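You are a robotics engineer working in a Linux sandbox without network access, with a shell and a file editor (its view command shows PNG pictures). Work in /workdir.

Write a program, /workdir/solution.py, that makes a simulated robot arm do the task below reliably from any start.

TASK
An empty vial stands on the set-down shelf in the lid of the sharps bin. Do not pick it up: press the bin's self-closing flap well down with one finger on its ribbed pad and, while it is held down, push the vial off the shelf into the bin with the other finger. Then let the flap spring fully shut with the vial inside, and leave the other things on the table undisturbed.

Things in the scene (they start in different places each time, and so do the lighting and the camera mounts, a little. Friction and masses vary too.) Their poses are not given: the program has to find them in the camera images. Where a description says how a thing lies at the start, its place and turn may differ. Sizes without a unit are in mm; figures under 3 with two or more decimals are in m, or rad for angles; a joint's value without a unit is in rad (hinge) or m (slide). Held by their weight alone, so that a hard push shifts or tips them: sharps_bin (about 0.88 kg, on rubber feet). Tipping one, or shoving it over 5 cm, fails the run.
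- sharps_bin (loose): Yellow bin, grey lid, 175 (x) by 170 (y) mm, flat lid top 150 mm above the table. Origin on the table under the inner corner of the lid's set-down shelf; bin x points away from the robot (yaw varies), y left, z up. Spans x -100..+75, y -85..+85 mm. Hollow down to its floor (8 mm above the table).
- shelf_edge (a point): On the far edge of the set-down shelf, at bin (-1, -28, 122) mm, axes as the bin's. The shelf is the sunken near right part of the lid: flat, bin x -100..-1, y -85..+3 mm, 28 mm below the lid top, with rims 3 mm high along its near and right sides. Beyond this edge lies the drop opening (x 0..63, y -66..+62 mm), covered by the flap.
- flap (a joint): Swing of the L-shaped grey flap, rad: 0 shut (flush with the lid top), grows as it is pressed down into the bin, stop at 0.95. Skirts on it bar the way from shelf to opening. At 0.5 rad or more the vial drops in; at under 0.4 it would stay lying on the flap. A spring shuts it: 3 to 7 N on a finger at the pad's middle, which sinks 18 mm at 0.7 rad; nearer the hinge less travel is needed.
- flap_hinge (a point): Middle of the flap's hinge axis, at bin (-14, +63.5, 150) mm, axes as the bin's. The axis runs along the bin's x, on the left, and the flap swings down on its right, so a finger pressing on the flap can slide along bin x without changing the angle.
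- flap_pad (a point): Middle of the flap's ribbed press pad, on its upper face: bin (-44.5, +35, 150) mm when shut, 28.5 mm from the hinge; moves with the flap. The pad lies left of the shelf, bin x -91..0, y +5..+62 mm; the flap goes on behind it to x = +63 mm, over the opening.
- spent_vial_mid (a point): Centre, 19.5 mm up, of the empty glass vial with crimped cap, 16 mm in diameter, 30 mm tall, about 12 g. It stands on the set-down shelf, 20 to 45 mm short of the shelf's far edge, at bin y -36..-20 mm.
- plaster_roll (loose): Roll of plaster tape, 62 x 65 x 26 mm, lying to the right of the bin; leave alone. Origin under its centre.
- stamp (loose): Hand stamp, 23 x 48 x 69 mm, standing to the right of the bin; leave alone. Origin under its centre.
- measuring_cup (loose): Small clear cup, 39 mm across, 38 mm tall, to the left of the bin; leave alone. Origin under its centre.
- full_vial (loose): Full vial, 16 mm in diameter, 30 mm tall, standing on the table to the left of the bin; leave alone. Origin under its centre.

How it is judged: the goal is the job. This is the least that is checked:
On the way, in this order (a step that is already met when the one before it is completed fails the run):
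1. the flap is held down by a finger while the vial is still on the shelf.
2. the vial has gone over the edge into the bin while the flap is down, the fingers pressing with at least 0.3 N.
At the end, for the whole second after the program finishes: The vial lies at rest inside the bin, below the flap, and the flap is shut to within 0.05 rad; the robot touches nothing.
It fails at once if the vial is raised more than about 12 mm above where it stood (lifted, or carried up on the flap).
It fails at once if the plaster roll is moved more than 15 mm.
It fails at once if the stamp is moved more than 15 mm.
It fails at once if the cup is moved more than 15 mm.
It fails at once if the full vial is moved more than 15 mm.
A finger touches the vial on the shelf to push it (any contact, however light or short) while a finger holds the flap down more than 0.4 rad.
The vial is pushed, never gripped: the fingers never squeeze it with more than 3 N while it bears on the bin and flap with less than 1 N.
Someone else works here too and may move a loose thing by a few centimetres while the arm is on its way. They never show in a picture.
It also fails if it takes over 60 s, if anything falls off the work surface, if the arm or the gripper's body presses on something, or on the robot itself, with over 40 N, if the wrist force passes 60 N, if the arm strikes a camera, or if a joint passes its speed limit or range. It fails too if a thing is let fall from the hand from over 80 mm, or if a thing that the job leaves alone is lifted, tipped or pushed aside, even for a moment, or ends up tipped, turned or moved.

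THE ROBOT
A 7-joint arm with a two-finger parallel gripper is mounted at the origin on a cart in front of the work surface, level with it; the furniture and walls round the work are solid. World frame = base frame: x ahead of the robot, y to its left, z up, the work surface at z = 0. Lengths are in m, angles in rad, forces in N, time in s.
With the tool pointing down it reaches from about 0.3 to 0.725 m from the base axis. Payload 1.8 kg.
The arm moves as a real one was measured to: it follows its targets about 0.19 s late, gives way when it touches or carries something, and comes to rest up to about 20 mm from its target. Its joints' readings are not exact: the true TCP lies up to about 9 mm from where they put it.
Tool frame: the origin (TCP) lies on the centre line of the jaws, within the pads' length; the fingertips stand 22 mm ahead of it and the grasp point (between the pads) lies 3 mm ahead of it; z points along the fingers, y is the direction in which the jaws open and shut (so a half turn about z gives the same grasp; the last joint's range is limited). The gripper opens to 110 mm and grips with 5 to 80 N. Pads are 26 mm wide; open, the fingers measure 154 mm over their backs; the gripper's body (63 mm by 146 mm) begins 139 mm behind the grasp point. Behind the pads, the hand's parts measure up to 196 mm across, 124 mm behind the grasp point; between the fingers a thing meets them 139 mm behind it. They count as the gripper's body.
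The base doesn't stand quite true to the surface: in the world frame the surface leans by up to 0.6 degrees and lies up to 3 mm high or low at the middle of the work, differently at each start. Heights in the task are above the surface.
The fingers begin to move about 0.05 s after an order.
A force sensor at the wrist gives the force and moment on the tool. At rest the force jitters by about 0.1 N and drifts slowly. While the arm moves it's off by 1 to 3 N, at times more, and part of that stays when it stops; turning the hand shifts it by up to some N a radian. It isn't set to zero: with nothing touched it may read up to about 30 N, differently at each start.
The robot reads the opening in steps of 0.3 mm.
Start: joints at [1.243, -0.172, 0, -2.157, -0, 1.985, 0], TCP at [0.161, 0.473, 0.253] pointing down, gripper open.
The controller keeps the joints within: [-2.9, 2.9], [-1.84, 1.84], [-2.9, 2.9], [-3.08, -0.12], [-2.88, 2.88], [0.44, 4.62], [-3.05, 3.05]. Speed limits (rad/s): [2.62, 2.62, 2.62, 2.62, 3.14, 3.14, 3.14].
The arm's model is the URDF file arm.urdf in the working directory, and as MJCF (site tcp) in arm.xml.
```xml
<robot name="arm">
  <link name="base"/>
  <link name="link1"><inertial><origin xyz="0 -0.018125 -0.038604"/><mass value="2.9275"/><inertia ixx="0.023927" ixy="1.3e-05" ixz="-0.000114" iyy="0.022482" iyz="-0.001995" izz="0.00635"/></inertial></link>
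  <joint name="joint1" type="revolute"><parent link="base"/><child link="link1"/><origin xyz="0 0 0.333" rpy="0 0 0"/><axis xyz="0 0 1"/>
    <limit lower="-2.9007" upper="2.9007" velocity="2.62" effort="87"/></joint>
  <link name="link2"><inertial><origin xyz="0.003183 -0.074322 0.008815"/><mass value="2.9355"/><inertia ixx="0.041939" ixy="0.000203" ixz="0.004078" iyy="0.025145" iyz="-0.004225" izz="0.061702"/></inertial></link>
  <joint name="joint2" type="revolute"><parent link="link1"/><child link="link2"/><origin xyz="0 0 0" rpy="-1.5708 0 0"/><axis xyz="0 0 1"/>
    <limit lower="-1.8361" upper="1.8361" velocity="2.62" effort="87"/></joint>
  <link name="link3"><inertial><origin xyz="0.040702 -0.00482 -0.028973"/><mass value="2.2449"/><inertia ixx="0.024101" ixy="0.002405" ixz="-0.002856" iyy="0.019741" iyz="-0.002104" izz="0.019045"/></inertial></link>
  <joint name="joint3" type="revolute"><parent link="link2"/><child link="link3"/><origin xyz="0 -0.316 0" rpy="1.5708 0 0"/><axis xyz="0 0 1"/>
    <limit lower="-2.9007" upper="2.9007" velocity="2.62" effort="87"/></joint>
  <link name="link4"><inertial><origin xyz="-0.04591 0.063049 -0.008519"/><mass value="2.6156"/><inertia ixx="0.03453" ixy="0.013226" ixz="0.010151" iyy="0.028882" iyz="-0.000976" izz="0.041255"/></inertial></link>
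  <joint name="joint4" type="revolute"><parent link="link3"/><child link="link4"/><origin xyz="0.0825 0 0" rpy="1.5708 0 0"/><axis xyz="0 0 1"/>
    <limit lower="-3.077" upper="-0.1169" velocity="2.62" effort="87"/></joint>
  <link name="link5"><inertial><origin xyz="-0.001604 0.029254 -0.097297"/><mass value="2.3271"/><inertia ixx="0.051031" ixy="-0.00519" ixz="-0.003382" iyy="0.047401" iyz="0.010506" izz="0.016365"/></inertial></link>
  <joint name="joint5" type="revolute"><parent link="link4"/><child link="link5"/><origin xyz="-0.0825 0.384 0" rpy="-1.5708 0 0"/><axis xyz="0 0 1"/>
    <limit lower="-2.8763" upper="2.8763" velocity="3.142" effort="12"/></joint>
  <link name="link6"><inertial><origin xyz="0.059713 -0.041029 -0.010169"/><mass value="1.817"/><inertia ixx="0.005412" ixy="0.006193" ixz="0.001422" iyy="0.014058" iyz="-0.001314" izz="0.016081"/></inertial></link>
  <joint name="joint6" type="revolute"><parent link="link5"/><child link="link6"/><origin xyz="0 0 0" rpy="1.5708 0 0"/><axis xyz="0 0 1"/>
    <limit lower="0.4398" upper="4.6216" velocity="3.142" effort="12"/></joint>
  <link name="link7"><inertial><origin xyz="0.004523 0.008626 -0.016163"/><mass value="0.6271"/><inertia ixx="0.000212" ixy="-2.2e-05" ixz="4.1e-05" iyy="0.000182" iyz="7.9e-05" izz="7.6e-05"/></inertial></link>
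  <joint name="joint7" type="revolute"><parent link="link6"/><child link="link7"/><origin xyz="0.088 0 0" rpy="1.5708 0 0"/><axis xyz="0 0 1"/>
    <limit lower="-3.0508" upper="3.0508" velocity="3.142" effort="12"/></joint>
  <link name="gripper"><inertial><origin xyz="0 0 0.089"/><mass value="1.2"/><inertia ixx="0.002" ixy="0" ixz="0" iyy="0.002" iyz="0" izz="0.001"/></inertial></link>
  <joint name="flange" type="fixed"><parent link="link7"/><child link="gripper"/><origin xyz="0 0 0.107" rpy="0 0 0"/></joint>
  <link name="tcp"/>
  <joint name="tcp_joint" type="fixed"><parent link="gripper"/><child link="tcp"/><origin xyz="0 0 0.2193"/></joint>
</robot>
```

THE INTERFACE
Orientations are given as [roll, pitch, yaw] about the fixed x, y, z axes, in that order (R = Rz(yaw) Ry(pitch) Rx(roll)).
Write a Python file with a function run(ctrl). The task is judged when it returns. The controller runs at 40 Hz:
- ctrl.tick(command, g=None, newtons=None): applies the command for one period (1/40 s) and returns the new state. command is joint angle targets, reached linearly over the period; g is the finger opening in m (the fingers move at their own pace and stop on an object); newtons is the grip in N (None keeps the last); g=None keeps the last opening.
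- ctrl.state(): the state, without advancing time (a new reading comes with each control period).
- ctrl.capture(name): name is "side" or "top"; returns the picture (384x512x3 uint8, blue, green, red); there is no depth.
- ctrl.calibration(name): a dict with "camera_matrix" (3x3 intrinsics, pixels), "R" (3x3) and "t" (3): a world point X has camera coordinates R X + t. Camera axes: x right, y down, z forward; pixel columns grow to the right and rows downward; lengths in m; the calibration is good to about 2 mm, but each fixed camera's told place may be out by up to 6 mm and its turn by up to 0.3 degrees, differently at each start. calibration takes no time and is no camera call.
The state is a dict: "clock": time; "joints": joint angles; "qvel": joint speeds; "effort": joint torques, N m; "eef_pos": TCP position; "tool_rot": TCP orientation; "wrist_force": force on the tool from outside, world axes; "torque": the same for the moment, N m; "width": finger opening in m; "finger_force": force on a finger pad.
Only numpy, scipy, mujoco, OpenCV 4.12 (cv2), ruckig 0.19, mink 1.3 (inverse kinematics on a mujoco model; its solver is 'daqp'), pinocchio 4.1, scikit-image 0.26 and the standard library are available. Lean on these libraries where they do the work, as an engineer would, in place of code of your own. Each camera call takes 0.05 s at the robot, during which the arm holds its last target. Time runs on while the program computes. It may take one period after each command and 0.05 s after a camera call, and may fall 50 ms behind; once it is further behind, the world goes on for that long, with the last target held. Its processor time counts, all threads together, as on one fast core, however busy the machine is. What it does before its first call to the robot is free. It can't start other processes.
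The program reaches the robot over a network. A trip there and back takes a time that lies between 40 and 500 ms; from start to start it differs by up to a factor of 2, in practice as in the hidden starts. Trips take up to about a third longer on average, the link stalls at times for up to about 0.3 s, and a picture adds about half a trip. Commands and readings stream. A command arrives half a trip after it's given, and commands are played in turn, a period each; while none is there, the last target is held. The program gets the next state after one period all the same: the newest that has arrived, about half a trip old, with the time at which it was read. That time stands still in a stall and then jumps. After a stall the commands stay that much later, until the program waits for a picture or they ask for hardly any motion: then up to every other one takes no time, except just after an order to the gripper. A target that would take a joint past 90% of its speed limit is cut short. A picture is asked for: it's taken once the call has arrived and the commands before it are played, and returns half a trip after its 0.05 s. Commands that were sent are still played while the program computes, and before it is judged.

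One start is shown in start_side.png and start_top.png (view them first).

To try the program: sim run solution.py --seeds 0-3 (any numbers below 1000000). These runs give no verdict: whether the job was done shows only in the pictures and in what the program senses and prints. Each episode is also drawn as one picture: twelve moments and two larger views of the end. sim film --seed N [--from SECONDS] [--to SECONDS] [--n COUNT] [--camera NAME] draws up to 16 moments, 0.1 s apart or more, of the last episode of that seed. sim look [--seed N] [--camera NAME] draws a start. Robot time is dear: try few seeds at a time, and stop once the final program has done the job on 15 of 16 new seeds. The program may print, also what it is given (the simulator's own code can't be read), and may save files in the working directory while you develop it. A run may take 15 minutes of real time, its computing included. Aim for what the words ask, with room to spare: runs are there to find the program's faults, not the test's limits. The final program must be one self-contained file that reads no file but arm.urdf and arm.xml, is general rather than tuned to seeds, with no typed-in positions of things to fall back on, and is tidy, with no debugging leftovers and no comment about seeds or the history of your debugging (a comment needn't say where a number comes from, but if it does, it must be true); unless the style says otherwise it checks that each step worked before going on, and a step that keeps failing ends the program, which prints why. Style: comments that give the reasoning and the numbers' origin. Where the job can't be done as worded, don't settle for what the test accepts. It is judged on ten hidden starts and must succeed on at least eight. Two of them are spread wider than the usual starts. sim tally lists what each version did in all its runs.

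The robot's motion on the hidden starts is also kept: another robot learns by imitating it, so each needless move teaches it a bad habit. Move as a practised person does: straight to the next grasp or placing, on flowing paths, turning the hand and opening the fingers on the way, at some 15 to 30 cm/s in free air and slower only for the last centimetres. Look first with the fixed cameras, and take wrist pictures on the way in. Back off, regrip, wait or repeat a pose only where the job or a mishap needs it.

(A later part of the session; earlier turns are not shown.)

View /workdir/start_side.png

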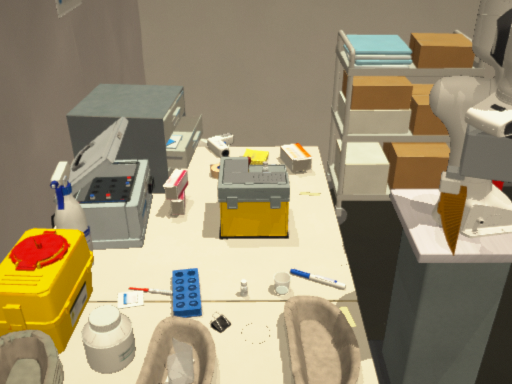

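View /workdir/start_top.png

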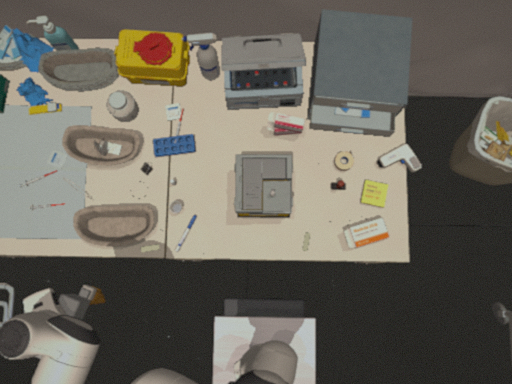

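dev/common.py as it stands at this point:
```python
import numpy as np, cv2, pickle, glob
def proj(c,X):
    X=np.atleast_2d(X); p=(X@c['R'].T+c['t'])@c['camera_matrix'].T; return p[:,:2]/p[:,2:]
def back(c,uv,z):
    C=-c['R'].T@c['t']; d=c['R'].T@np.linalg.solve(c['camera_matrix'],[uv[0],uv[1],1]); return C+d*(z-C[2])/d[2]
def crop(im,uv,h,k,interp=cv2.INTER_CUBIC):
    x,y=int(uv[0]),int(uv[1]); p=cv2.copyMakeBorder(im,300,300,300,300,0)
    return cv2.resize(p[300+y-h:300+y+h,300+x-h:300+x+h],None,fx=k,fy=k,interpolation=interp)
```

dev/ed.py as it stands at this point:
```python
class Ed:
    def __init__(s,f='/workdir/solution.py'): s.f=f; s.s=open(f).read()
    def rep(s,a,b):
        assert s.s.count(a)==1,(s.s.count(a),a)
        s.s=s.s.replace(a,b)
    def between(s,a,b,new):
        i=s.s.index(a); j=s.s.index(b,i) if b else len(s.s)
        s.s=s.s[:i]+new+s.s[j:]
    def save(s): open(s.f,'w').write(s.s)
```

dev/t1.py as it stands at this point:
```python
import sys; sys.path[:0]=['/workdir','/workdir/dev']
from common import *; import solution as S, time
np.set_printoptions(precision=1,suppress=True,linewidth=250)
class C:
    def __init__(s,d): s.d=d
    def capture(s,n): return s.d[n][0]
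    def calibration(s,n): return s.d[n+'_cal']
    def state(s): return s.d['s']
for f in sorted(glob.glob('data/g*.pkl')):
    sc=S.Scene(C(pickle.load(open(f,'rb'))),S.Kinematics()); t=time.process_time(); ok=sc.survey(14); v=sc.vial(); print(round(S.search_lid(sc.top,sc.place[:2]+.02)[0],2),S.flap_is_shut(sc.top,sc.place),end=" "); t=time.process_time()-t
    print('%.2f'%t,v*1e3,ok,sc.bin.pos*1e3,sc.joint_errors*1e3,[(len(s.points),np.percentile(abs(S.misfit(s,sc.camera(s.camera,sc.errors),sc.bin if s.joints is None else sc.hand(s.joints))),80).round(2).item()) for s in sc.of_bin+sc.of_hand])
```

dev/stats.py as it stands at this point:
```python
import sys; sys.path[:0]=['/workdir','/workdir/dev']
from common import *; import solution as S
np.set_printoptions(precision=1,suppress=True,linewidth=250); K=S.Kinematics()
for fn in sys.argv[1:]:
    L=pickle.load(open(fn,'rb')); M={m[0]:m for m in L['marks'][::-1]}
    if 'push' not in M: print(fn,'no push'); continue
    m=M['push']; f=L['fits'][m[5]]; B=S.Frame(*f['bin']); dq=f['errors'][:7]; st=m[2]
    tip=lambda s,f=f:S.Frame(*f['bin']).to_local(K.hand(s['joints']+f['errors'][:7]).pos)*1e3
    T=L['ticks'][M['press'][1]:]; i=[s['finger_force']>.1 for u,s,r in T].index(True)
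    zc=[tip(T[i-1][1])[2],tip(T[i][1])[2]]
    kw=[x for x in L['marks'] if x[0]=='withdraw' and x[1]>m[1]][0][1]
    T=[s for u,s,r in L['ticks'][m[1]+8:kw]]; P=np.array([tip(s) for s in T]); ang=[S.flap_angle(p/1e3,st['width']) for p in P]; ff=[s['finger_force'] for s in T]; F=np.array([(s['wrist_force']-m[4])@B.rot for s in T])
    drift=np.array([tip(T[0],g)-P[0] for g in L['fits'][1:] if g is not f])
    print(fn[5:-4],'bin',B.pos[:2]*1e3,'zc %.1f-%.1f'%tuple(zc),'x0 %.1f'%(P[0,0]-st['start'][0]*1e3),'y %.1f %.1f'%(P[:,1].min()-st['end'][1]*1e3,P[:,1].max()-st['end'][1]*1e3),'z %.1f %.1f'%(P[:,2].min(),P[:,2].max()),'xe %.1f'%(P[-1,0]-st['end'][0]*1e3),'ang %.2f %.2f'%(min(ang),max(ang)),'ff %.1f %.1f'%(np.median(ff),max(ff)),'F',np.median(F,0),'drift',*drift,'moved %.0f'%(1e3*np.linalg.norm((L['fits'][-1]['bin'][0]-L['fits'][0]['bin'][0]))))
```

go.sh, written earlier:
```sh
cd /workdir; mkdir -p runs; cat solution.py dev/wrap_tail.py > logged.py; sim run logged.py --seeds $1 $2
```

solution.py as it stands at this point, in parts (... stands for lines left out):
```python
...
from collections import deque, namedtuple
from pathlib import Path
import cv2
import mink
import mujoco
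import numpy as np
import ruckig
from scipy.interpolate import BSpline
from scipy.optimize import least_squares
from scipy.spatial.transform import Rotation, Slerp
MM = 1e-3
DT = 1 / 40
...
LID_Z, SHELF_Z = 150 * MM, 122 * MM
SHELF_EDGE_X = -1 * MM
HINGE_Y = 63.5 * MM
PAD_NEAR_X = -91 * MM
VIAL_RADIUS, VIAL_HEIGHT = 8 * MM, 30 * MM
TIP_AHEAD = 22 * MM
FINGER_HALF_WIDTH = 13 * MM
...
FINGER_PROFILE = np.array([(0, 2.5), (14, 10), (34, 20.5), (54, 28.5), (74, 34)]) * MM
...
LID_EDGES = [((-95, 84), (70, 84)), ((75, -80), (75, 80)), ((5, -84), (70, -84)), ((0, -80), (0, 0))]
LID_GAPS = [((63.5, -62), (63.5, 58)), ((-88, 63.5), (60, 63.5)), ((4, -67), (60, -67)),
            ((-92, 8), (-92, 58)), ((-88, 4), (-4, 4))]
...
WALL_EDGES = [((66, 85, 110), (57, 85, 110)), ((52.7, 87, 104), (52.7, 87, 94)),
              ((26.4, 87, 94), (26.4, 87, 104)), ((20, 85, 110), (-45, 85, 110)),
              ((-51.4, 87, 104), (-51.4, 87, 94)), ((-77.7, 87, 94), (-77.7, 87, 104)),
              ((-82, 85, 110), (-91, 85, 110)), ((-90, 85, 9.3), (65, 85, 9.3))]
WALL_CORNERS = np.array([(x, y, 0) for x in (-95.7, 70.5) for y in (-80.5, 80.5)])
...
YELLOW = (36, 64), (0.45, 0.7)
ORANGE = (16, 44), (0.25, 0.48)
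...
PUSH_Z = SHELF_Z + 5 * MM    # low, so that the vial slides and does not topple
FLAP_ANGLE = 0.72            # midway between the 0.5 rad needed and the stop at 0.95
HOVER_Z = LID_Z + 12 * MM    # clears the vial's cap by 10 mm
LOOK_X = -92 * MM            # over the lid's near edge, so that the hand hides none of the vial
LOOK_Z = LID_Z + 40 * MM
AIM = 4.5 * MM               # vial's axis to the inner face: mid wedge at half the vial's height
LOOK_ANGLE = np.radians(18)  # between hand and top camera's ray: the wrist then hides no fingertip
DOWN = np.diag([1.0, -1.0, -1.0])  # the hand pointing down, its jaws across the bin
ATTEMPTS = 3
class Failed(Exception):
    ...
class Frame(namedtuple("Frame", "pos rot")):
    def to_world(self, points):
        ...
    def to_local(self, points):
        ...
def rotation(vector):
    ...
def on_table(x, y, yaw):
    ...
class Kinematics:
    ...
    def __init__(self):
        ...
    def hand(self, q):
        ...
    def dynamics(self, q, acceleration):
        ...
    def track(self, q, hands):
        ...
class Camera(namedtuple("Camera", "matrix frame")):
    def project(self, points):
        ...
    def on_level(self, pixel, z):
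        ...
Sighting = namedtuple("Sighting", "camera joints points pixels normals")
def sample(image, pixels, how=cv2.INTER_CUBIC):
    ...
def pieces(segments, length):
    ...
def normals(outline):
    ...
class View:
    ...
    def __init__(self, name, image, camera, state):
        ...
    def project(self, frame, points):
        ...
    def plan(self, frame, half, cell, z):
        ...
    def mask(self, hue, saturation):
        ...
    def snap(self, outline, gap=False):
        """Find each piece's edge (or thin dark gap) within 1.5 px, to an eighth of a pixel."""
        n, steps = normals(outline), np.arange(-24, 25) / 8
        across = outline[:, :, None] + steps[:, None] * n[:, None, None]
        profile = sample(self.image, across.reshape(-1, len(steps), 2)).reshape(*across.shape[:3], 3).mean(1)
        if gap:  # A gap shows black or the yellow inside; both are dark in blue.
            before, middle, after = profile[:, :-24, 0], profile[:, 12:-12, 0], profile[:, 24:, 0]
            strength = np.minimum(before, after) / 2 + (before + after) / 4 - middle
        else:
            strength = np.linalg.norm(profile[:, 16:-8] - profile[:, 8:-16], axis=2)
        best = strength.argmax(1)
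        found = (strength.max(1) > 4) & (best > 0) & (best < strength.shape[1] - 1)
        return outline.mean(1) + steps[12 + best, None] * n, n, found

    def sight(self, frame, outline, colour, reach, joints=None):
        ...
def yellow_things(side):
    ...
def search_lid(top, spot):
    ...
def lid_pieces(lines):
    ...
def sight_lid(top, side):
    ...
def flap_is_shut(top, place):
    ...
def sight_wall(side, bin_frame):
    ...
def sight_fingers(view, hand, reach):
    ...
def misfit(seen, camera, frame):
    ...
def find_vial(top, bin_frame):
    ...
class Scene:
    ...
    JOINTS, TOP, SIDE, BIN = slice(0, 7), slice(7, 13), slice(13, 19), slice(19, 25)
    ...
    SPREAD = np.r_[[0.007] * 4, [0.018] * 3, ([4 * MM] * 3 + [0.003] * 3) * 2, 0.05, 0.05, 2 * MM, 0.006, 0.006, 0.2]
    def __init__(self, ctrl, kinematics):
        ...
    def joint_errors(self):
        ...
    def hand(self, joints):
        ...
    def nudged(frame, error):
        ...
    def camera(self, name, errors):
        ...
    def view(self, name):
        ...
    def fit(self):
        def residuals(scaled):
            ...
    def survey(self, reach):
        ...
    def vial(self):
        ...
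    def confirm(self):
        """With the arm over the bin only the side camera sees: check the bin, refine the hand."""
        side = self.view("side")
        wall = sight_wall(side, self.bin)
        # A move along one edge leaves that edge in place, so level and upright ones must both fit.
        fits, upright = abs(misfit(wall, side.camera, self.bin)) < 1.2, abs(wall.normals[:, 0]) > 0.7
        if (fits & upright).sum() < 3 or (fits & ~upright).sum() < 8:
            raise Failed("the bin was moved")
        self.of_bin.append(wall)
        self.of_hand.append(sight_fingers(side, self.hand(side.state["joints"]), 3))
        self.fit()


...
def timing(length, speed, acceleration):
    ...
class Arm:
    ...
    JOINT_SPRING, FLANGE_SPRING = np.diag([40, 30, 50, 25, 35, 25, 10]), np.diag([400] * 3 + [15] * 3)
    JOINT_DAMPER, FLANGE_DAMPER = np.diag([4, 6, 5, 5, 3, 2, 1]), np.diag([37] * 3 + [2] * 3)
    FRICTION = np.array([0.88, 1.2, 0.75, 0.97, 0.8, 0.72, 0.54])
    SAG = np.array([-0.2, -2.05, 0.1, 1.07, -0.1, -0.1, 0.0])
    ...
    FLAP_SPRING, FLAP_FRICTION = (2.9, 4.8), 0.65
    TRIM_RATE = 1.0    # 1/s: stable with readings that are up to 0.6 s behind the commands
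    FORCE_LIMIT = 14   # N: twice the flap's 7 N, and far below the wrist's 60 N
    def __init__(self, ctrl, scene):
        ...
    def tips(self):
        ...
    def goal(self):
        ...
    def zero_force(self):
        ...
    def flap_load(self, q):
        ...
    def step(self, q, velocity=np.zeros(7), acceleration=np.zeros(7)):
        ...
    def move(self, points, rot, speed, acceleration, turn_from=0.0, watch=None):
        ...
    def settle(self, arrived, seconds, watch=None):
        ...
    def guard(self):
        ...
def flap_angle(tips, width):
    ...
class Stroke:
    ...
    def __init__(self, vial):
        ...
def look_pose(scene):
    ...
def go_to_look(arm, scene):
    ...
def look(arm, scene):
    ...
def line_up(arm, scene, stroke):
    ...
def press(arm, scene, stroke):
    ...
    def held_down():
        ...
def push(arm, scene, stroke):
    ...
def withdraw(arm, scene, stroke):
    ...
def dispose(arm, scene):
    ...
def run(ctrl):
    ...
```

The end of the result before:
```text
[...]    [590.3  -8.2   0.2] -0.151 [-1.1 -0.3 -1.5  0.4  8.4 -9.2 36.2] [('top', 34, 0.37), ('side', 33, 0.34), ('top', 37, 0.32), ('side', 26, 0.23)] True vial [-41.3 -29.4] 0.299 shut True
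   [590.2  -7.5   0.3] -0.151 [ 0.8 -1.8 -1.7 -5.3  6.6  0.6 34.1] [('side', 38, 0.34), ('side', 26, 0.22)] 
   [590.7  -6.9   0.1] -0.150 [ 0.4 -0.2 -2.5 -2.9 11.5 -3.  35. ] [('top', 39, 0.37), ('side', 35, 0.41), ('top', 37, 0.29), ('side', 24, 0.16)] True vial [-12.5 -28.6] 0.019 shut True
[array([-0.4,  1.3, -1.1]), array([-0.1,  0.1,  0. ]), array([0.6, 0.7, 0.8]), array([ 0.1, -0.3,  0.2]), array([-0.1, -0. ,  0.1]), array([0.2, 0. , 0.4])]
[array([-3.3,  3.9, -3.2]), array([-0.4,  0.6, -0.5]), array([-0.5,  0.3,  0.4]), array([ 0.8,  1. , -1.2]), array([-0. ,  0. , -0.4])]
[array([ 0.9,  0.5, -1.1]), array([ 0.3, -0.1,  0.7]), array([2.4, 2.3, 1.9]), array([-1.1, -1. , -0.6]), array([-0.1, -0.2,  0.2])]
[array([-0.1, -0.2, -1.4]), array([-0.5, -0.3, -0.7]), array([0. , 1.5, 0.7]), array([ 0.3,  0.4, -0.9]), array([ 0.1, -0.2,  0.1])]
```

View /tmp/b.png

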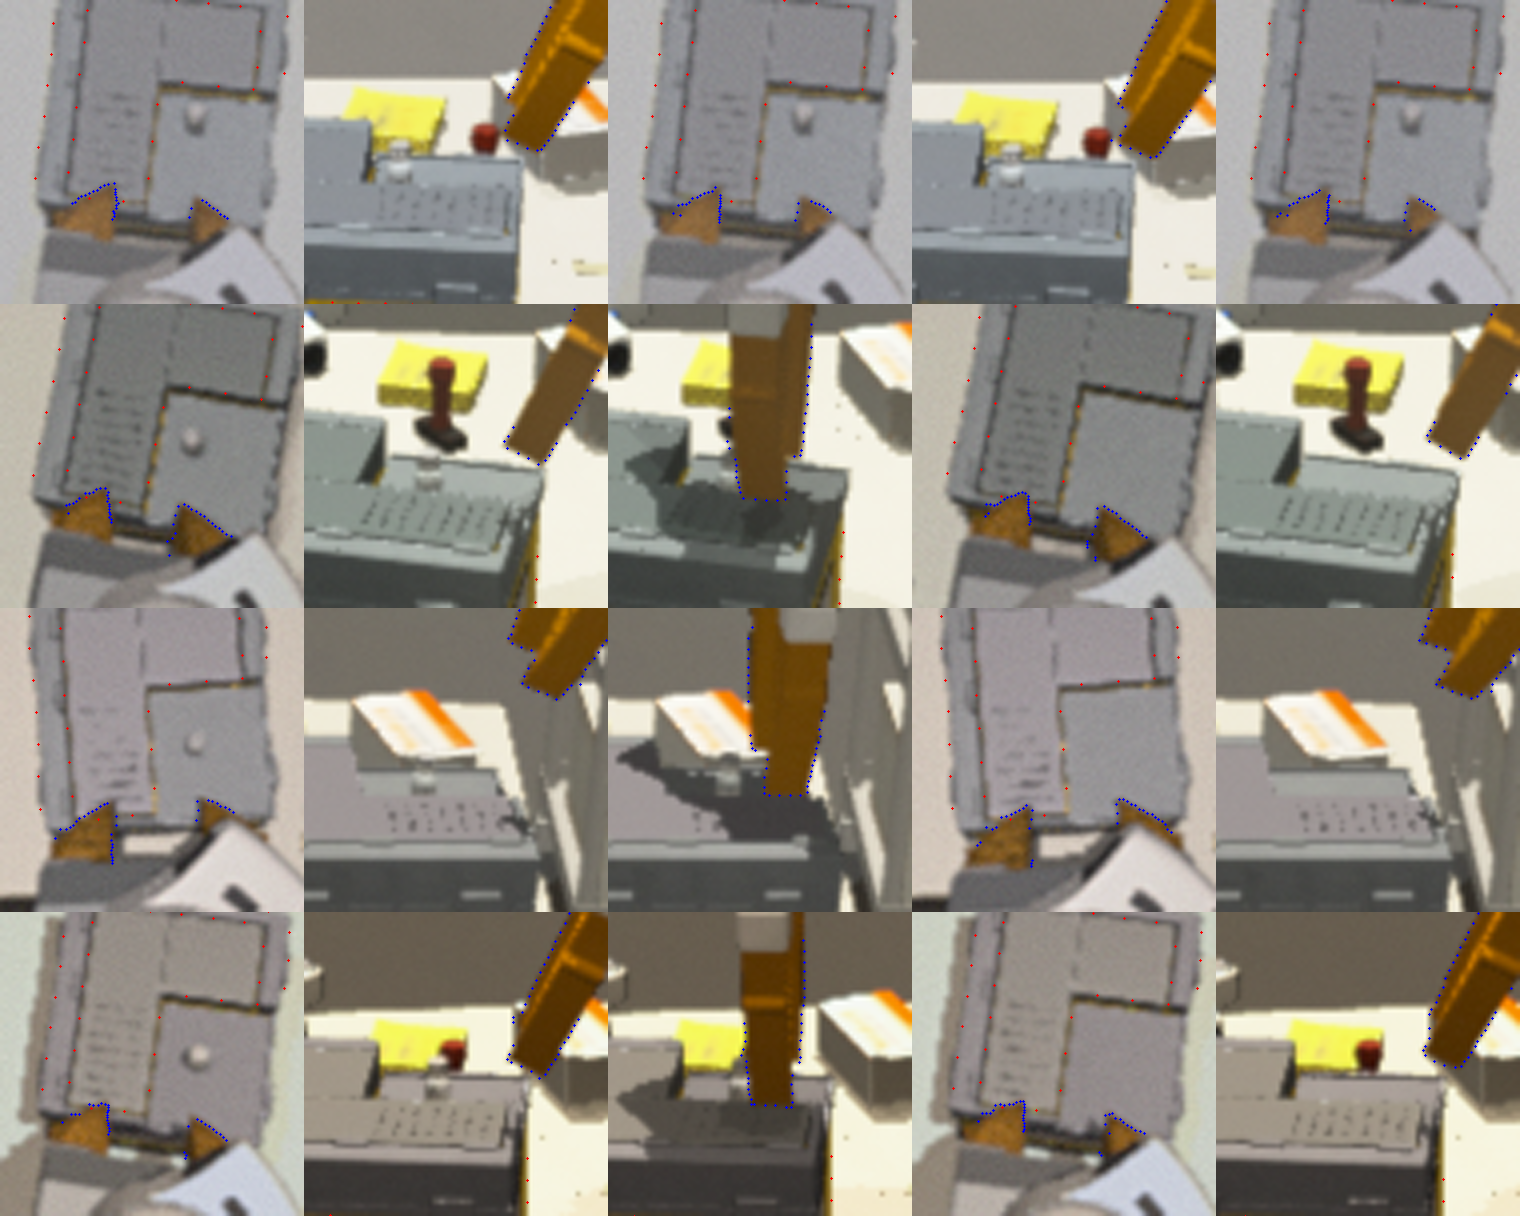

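```bash
cd /workdir; cat > dev/t3.py <<'E'
import sys; sys.path[:0]=['/workdir','/workdir/dev']
from common import *; import solution as S
ims=[]
for fn in sys.argv[1:]:
    L=pickle.load(open(fn,'rb')); f=L['fits'][1]; B=S.Frame(*f['bin'])
    class C:
        def calibration(s,n): return L['cal'][n]
    sc=S.Scene(C(),None); n,im,s,k=L['pics'][3]; v=S.View(n,im,sc.camera(n,f['errors']),s); w=S.sight_wall(v,B); c=v.project(B,[-.012,.085,.07]); print(len(w.points),(abs(w.normals[:,0])>.7).sum())
    o=crop(im,c,47,4); m=crop(np.dstack([np.uint8(v.mask(*S.YELLOW)*255)]*3),c,47,4,0)
    for a in w.pixels: cv2.circle(o,tuple(((a-c.astype(int)+47.5)*4).astype(int)),2,(0,0,255),-1)
    ims.append(np.vstack([o,m]))
cv2.imwrite('/tmp/b.png',np.hstack(ims))
E
python dev/t3.py runs/2195*
```

View /tmp/b.png

```text
23 8
26 11
15 8
26 11
```

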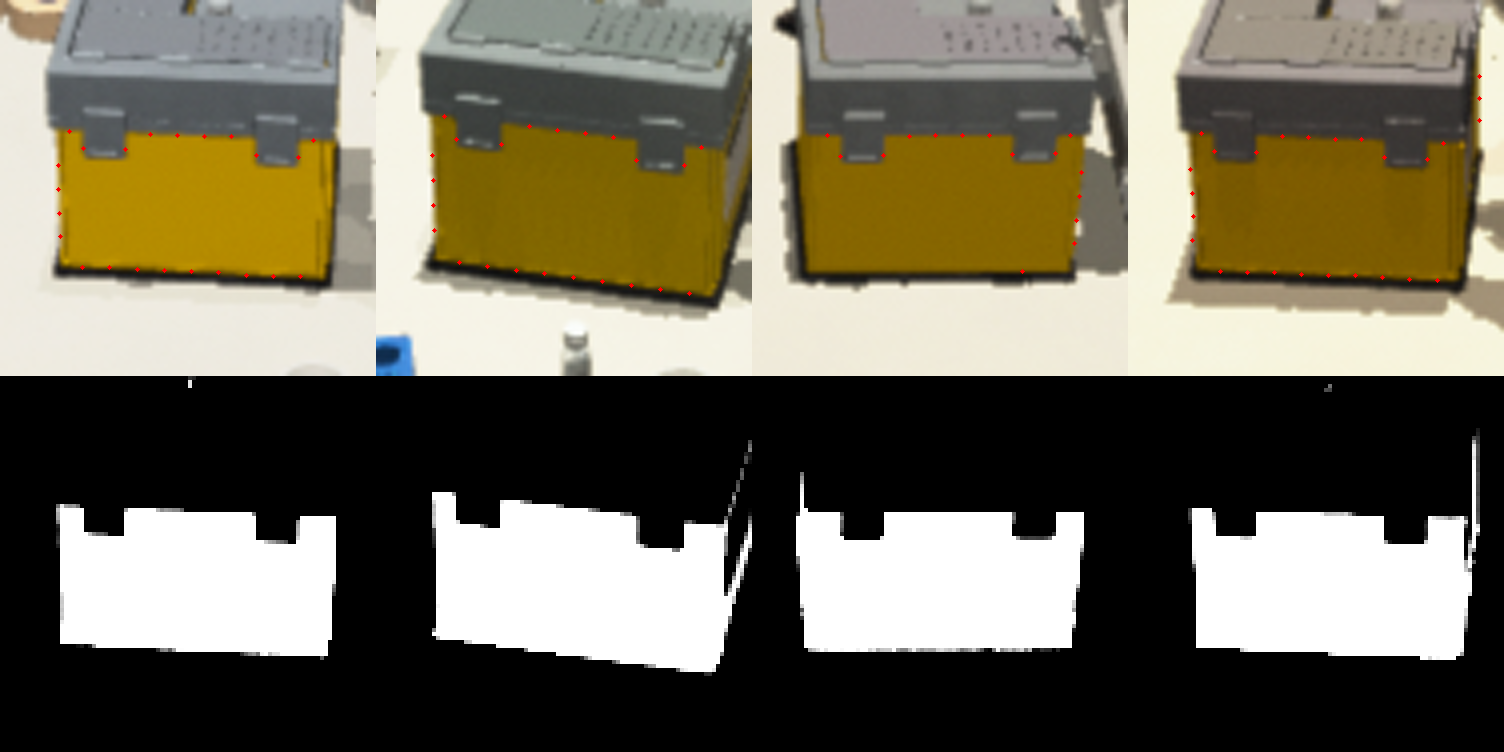

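```bash
cd /workdir/dev; python - <<'E'
from ed import Ed
e=Ed()
e.rep("""        else:
            strength = np.linalg.norm(profile[:, 16:-8] - profile[:, 8:-16], axis=2)
""","""        else:  # Only the change from this side's colour to that side's counts, not a stronger edge near by.
            change = profile[:, -13] - profile[:, 12]
            change /= np.linalg.norm(change, axis=1, keepdims=True) + 1e-6
            strength = np.einsum("psc,pc->ps", profile[:, 16:-8] - profile[:, 8:-16], change)
""")
e.rep("(fits & ~upright).sum() < 8","(fits & ~upright).sum() < 6")
e.save()
E
cd ..; python dev/t3.py runs/2195*; python dev/t1.py; python dev/replay.py runs/2195*; mkdir -p old; mv runs/* old/; bash dev/go.sh 6,8,9,10,11,12,13,14 | grep -v drawn; python dev/stats.py runs/*
```

```text
23 8
26 11
19 8
26 11
1.96 True 0.45 [-35.4 -29.9] True [591.4  39.5  -0.3] [ 2.2 -0.2  2.1 -0.9  7.7 -3.3  3. ] [(37, 0.27), (27, 0.12), (26, 0.28), (27, 0.25)]
2.32 True 0.45 [-41.6 -30.6] True [476.8   1.6   0.8] [ 1.2 -1.5  1.1 -1.4  9.6 -8.3  7.3] [(37, 0.51), (23, 0.26), (28, 0.37), (27, 0.26)]
2.37 True 0.48 [-22.2 -20.5] True [628.   21.   -0.2] [ 0.2  0.6 -0.  -0.4  9.2 -3.6 -2.5] [(37, 0.44), (27, 0.11), (27, 0.29), (27, 0.22)]
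2.25 True 0.46 [-29.1 -23.6] True [559.7  28.4  -0.4] [-0.6  1.4 -0.6 -0.1  0.2  1.7 -0.3] [(37, 0.43), (27, 0.11), (27, 0.31), (27, 0.25)]
2.21 True 0.46 [-41.2 -29.5] True [589.5  -3.   -0.4] [ 1.3 -2.1  1.2  1.   5.8 -4.2 -0.7] [(37, 0.24), (23, 0.18), (26, 0.37), (27, 0.2)]
2.29 True 0.46 [-28.  -27.8] True [615.3 125.9  -0.8] [ 0.4 -0.1  0.2 -0.1  9.9 -9.4 -0.4] [(37, 0.44), (27, 0.23), (27, 0.41), (27, 0.28)]
2.22 True 0.39 [-19.  -25.9] True [571.2   8.7   1.1] [ 3.5  3.3  3.6 -3.4  4.  -9.3 -1.4] [(36, 0.61), (23, 0.16), (28, 0.33), (27, 0.24)]
2.31 True 0.41 [-35.5 -20.8] True [596.   83.5   1.2] [ 0.6  1.5  0.4 -2.3  8.9  0.2  3.6] [(37, 0.49), (26, 0.18), (27, 0.43), (27, 0.19)]
2.07 True 0.42 [-22.1 -30.7] True [540.8 123.5   0.4] [  1.4  -2.2   1.2  -0.7   7.5 -16.4  -1.9] [(37, 0.5), (26, 0.15), (27, 0.31), (26, 0.24)]
2.06 True 0.42 [-26.  -21.9] True [515.9 -49.4  -0.9] [-0.9 -0.1 -1.3  1.9  5.7 -2.1 -7.1] [(37, 0.26), (26, 0.23), (27, 0.38), (27, 0.18)]
runs/219545_2130.pkl
   [571.3   8.7   1.1] -0.084 [ 3.5  3.2  3.6 -3.4  3.6 -9.2 -0.8] [('top', 28, 0.34), ('side', 27, 0.27), ('top', 36, 0.61), ('side', 23, 0.16)] True vial [-19.  -25.9] 0.180 shut True
   [572.3   9.3   1.7] -0.084 [-1.4  7.   2.1 -0.5 13.2 -2.1 38.5] [('top', 37, 0.28), ('side', 33, 0.31), ('top', 36, 0.67), ('side', 23, 0.17)] True vial [-19.1 -25.7] 0.188 shut True
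   [572.7   9.1   1.7] -0.083 [-1.   7.5  0.6 -0.5 14.6 -1.1 37. ] [('top', 34, 0.33), ('side', 36, 0.24), ('top', 35, 0.72), ('side', 23, 0.18)] True vial [-19.2 -25.7] 0.181 shut True
   [572.7   9.    1.7] -0.085 [-0.5  7.3 -0.3 -0.7 15.3 -0.4 36.1] [('top', 37, 0.25), ('side', 35, 0.25), ('top', 35, 0.66), ('side', 23, 0.16)] True vial [-19.3 -25.6] 0.174 shut True
runs/219552_2129.pkl
   [596.   83.4   1.1] -0.187 [ 0.6  1.5  0.5 -2.2  8.4 -0.5  3.6] [('top', 27, 0.41), ('side', 27, 0.2), ('top', 37, 0.48), ('side', 26, 0.19)] True vial [-35.5 -20.8] 0.217 shut True
   [594.8  81.3   1.6] -0.187 [ 1.2  3.6 -0.6 -2.2 13.  -2.7 24.7] [('top', 47, 0.42), ('side', 19, 0.31), ('top', 37, 0.45), ('side', 26, 0.28)] True vial [-35.5 -21. ] 0.222 shut True
   [594.6  82.    1.4] -0.187 [ 2.9  5.4 -0.7 -4.1 10.6  2.4 25.6] [('side', 37, 0.23), ('side', 26, 0.17)] 
   [595.6  82.6   1.4] -0.188 [ 3.4  5.2 -2.  -3.7 13.7  1.4 26.2] [('top', 45, 0.28), ('side', 19, 0.38), ('top', 37, 0.49), ('side', 25, 0.2)] True vial [-37.5 -32.5] 0.017 shut True
runs/219553_2128.pkl
   [476.7   1.6   0.8] 0.059 [ 1.1 -1.4  1.  -1.4 10.5 -8.4  6.8] [('top', 27, 0.37), ('side', 27, 0.23), ('top', 37, 0.51), ('side', 23, 0.26)] True vial [-41.6 -30.6] 0.136 shut True
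   [477.6   0.4  -0.6] 0.057 [  1.4   4.   -4.5   4.2  16.8 -10.1  32.5] [('top', 38, 0.4), ('side', 39, 0.32), ('top', 37, 0.53), ('side', 23, 0.27)] True vial [-41.6 -30.3] 0.133 shut True
   [476.8   0.3  -0.1] 0.057 [  2.    3.9  -5.1   6.7  17.5 -14.9  30. ] [('side', 35, 0.31), ('side', 23, 0.24)] 
   [477.5   0.7  -0.3] 0.058 [  0.9   2.4  -4.3   3.8  18.2 -10.4  31. ] [('top', 37, 0.43), ('side', 40, 0.25), ('top', 37, 0.59), ('side', 23, 0.33)] True vial [ -9.4 -44.8] 0.024 shut True
runs/219553_2132.pkl
   [589.4  -3.2  -0.4] -0.152 [ 1.4 -2.   1.3  1.2  6.  -5.7 -1.7] [('top', 28, 0.45), ('side', 27, 0.2), ('top', 37, 0.24), ('side', 23, 0.18)] True vial [-41.2 -29.5] 0.297 shut True
   [590.2  -7.7   0.2] -0.151 [-1.2 -0.6 -1.1 -0.   8.3 -9.4 35. ] [('top', 40, 0.4), ('side', 32, 0.38), ('top', 37, 0.32), ('side', 26, 0.21)] True vial [-41.3 -29.5] 0.300 shut True
   [590.   -7.    0.3] -0.151 [ 0.9 -2.2 -1.2 -6.   6.2  0.9 33.9] [('side', 38, 0.32), ('side', 26, 0.22)] 
   [590.7  -6.5   0.2] -0.150 [ 0.3 -0.5 -2.  -3.8 11.2 -2.4 34.9] [('top', 41, 0.4), ('side', 34, 0.37), ('top', 37, 0.29), ('side', 25, 0.19)] True vial [-12.4 -28.6] 0.019 shut True
seed 6: ran (13.17 s, 0.67 s of it while the program computed)
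  peaks (forces smoothed over 0.04 s; joint_speed as a share of its limit): {'wrist_N': 5.78, 'joint_speed': 0.45}
  printed:
    Done: the vial has left the shelf and the flap is shut.
    /workdir/runs/219804_2389.pkl
seed 8: ran (12.89 s, 0.48 s of it while the program computed)
  peaks (forces smoothed over 0.04 s; joint_speed as a share of its limit): {'wrist_N': 5.68, 'joint_speed': 0.44}
  printed:
    Done: the vial has left the shelf and the flap is shut.
    /workdir/runs/219806_2391.pkl
seed 9: ran (13.52 s, 0.72 s of it while the program computed)
  peaks (forces smoothed over 0.04 s; joint_speed as a share of its limit): {'wrist_N': 5.72, 'joint_speed': 0.38}
  printed:
    Done: the vial has left the shelf and the flap is shut.
    /workdir/runs/219807_2396.pkl
seed 10: ran (13.54 s, 0.7 s of it while the program computed)
  peaks (forces smoothed over 0.04 s; joint_speed as a share of its limit): {'wrist_N': 5.7, 'joint_speed': 0.43}
  printed:
    Done: the vial has left the shelf and the flap is shut.
    /workdir/runs/219807_2394.pkl
seed 11: ran (13.19 s, 0.77 s of it while the program computed)
  peaks (forces smoothed over 0.04 s; joint_speed as a share of its limit): {'wrist_N': 5.67, 'joint_speed': 0.37}
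  printed:
    Done: the vial has left the shelf and the flap is shut.
    /workdir/runs/219840_2423.pkl
seed 12: ran (14.26 s, 0.63 s of it while the program computed)
  peaks (forces smoothed over 0.04 s; joint_speed as a share of its limit): {'wrist_N': 6.02, 'joint_speed': 0.49}
  printed:
    Done: the vial has left the shelf and the flap is shut.
    /workdir/runs/219842_2426.pkl
seed 13: ran (13.33 s, 0.68 s of it while the program computed)
  peaks (forces smoothed over 0.04 s; joint_speed as a share of its limit): {'wrist_N': 5.54, 'joint_speed': 0.42}
  printed:
    Done: the vial has left the shelf and the flap is shut.
    /workdir/runs/219849_2429.pkl
seed 14: ran (29.8 s, 1.13 s of it while the program computed)
  peaks (forces smoothed over 0.04 s; joint_speed as a share of its limit): {'wrist_N': 5.72, 'joint_speed': 0.54}
  printed:
    The vial is still on the shelf.
    The vial is still on the shelf.
    The vial is still on the shelf.
    Stopped: 3 attempts have failed.
    /workdir/runs/219875_2432.pkl
8 run
219804_2389 bin [572.1   9.6] zc 151.0-150.1 x0 -0.2 y 0.2 1.1 z 126.0 128.0 xe 0.9 ang 0.71 0.76 ff 2.4 2.5 F [-3.3 -3.2  3.3] drift [-0.2  0.3 -0.7] [-0.1  0.1 -0.1] moved 2
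219806_2391 bin [543.8 123.9] zc 151.1-149.9 x0 0.0 y -0.1 1.1 z 125.9 127.7 xe 0.8 ang 0.71 0.76 ff 2.4 2.7 F [-2.5 -3.2  3.4] drift [-0.3  0.4  0.9] [-0.1 -0.4 -0.1] moved 4
219807_2394 bin [564.2 -10.3] zc 153.4-152.2 x0 -0.3 y 0.2 1.0 z 125.9 127.6 xe 0.8 ang 0.73 0.75 ff 2.3 2.3 F [-3.5 -3.7  3.6] drift [-0.8  0.6 -0.4] [-0.4  0.2  0. ] moved 5
219807_2396 bin [513.6 -54.1] zc 152.4-151.2 x0 0.0 y -0.2 1.2 z 125.6 128.4 xe -0.1 ang 0.71 0.75 ff 2.3 2.4 F [-3.4 -3.1  3.4] drift [-0.3  0.2  1. ] [-0.1 -0.3 -0.4] moved 5
219840_2423 bin [487.9  86.8] zc 151.5-150.6 x0 0.2 y 0.0 1.1 z 126.2 127.7 xe 0.4 ang 0.72 0.75 ff 2.3 2.5 F [-3.2 -3.1  3.3] drift [-0.4  0.2  0.5] [-0.5  0.1 -0.3] moved 2
219842_2426 bin [628.3  19.8] zc 151.7-150.4 x0 -0.0 y -0.1 1.2 z 125.9 128.3 xe -1.4 ang 0.70 0.75 ff 2.4 2.5 F [-2.9 -3.1  3.3] drift [-0.7 -0.2  1.3] [-0.5  0.2 -0.2] moved 3
219849_2429 bin [546.1  86.5] zc 152.9-150.8 x0 0.0 y -0.2 1.4 z 125.5 128.5 xe -1.8 ang 0.71 0.75 ff 2.3 2.4 F [-2.7 -2.9  3.1] drift [-0.1 -0.2  0.5] [-0.3  0.2 -0.1] moved 3
219875_2432 bin [671.3  93.4] zc 151.5-150.6 x0 0.0 y -0.3 0.8 z 125.8 127.9 xe -1.5 ang 0.71 0.75 ff 2.4 2.5 F [-2.7 -3.3  3.2] drift [-0.9  0.4  1.1] [0.  0.2 0.1] [0.1 0.8 0.2] [0.  0.7 0.2] [0.1 0.8 0.2] [0.1 0.8 0.3] moved 1
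```

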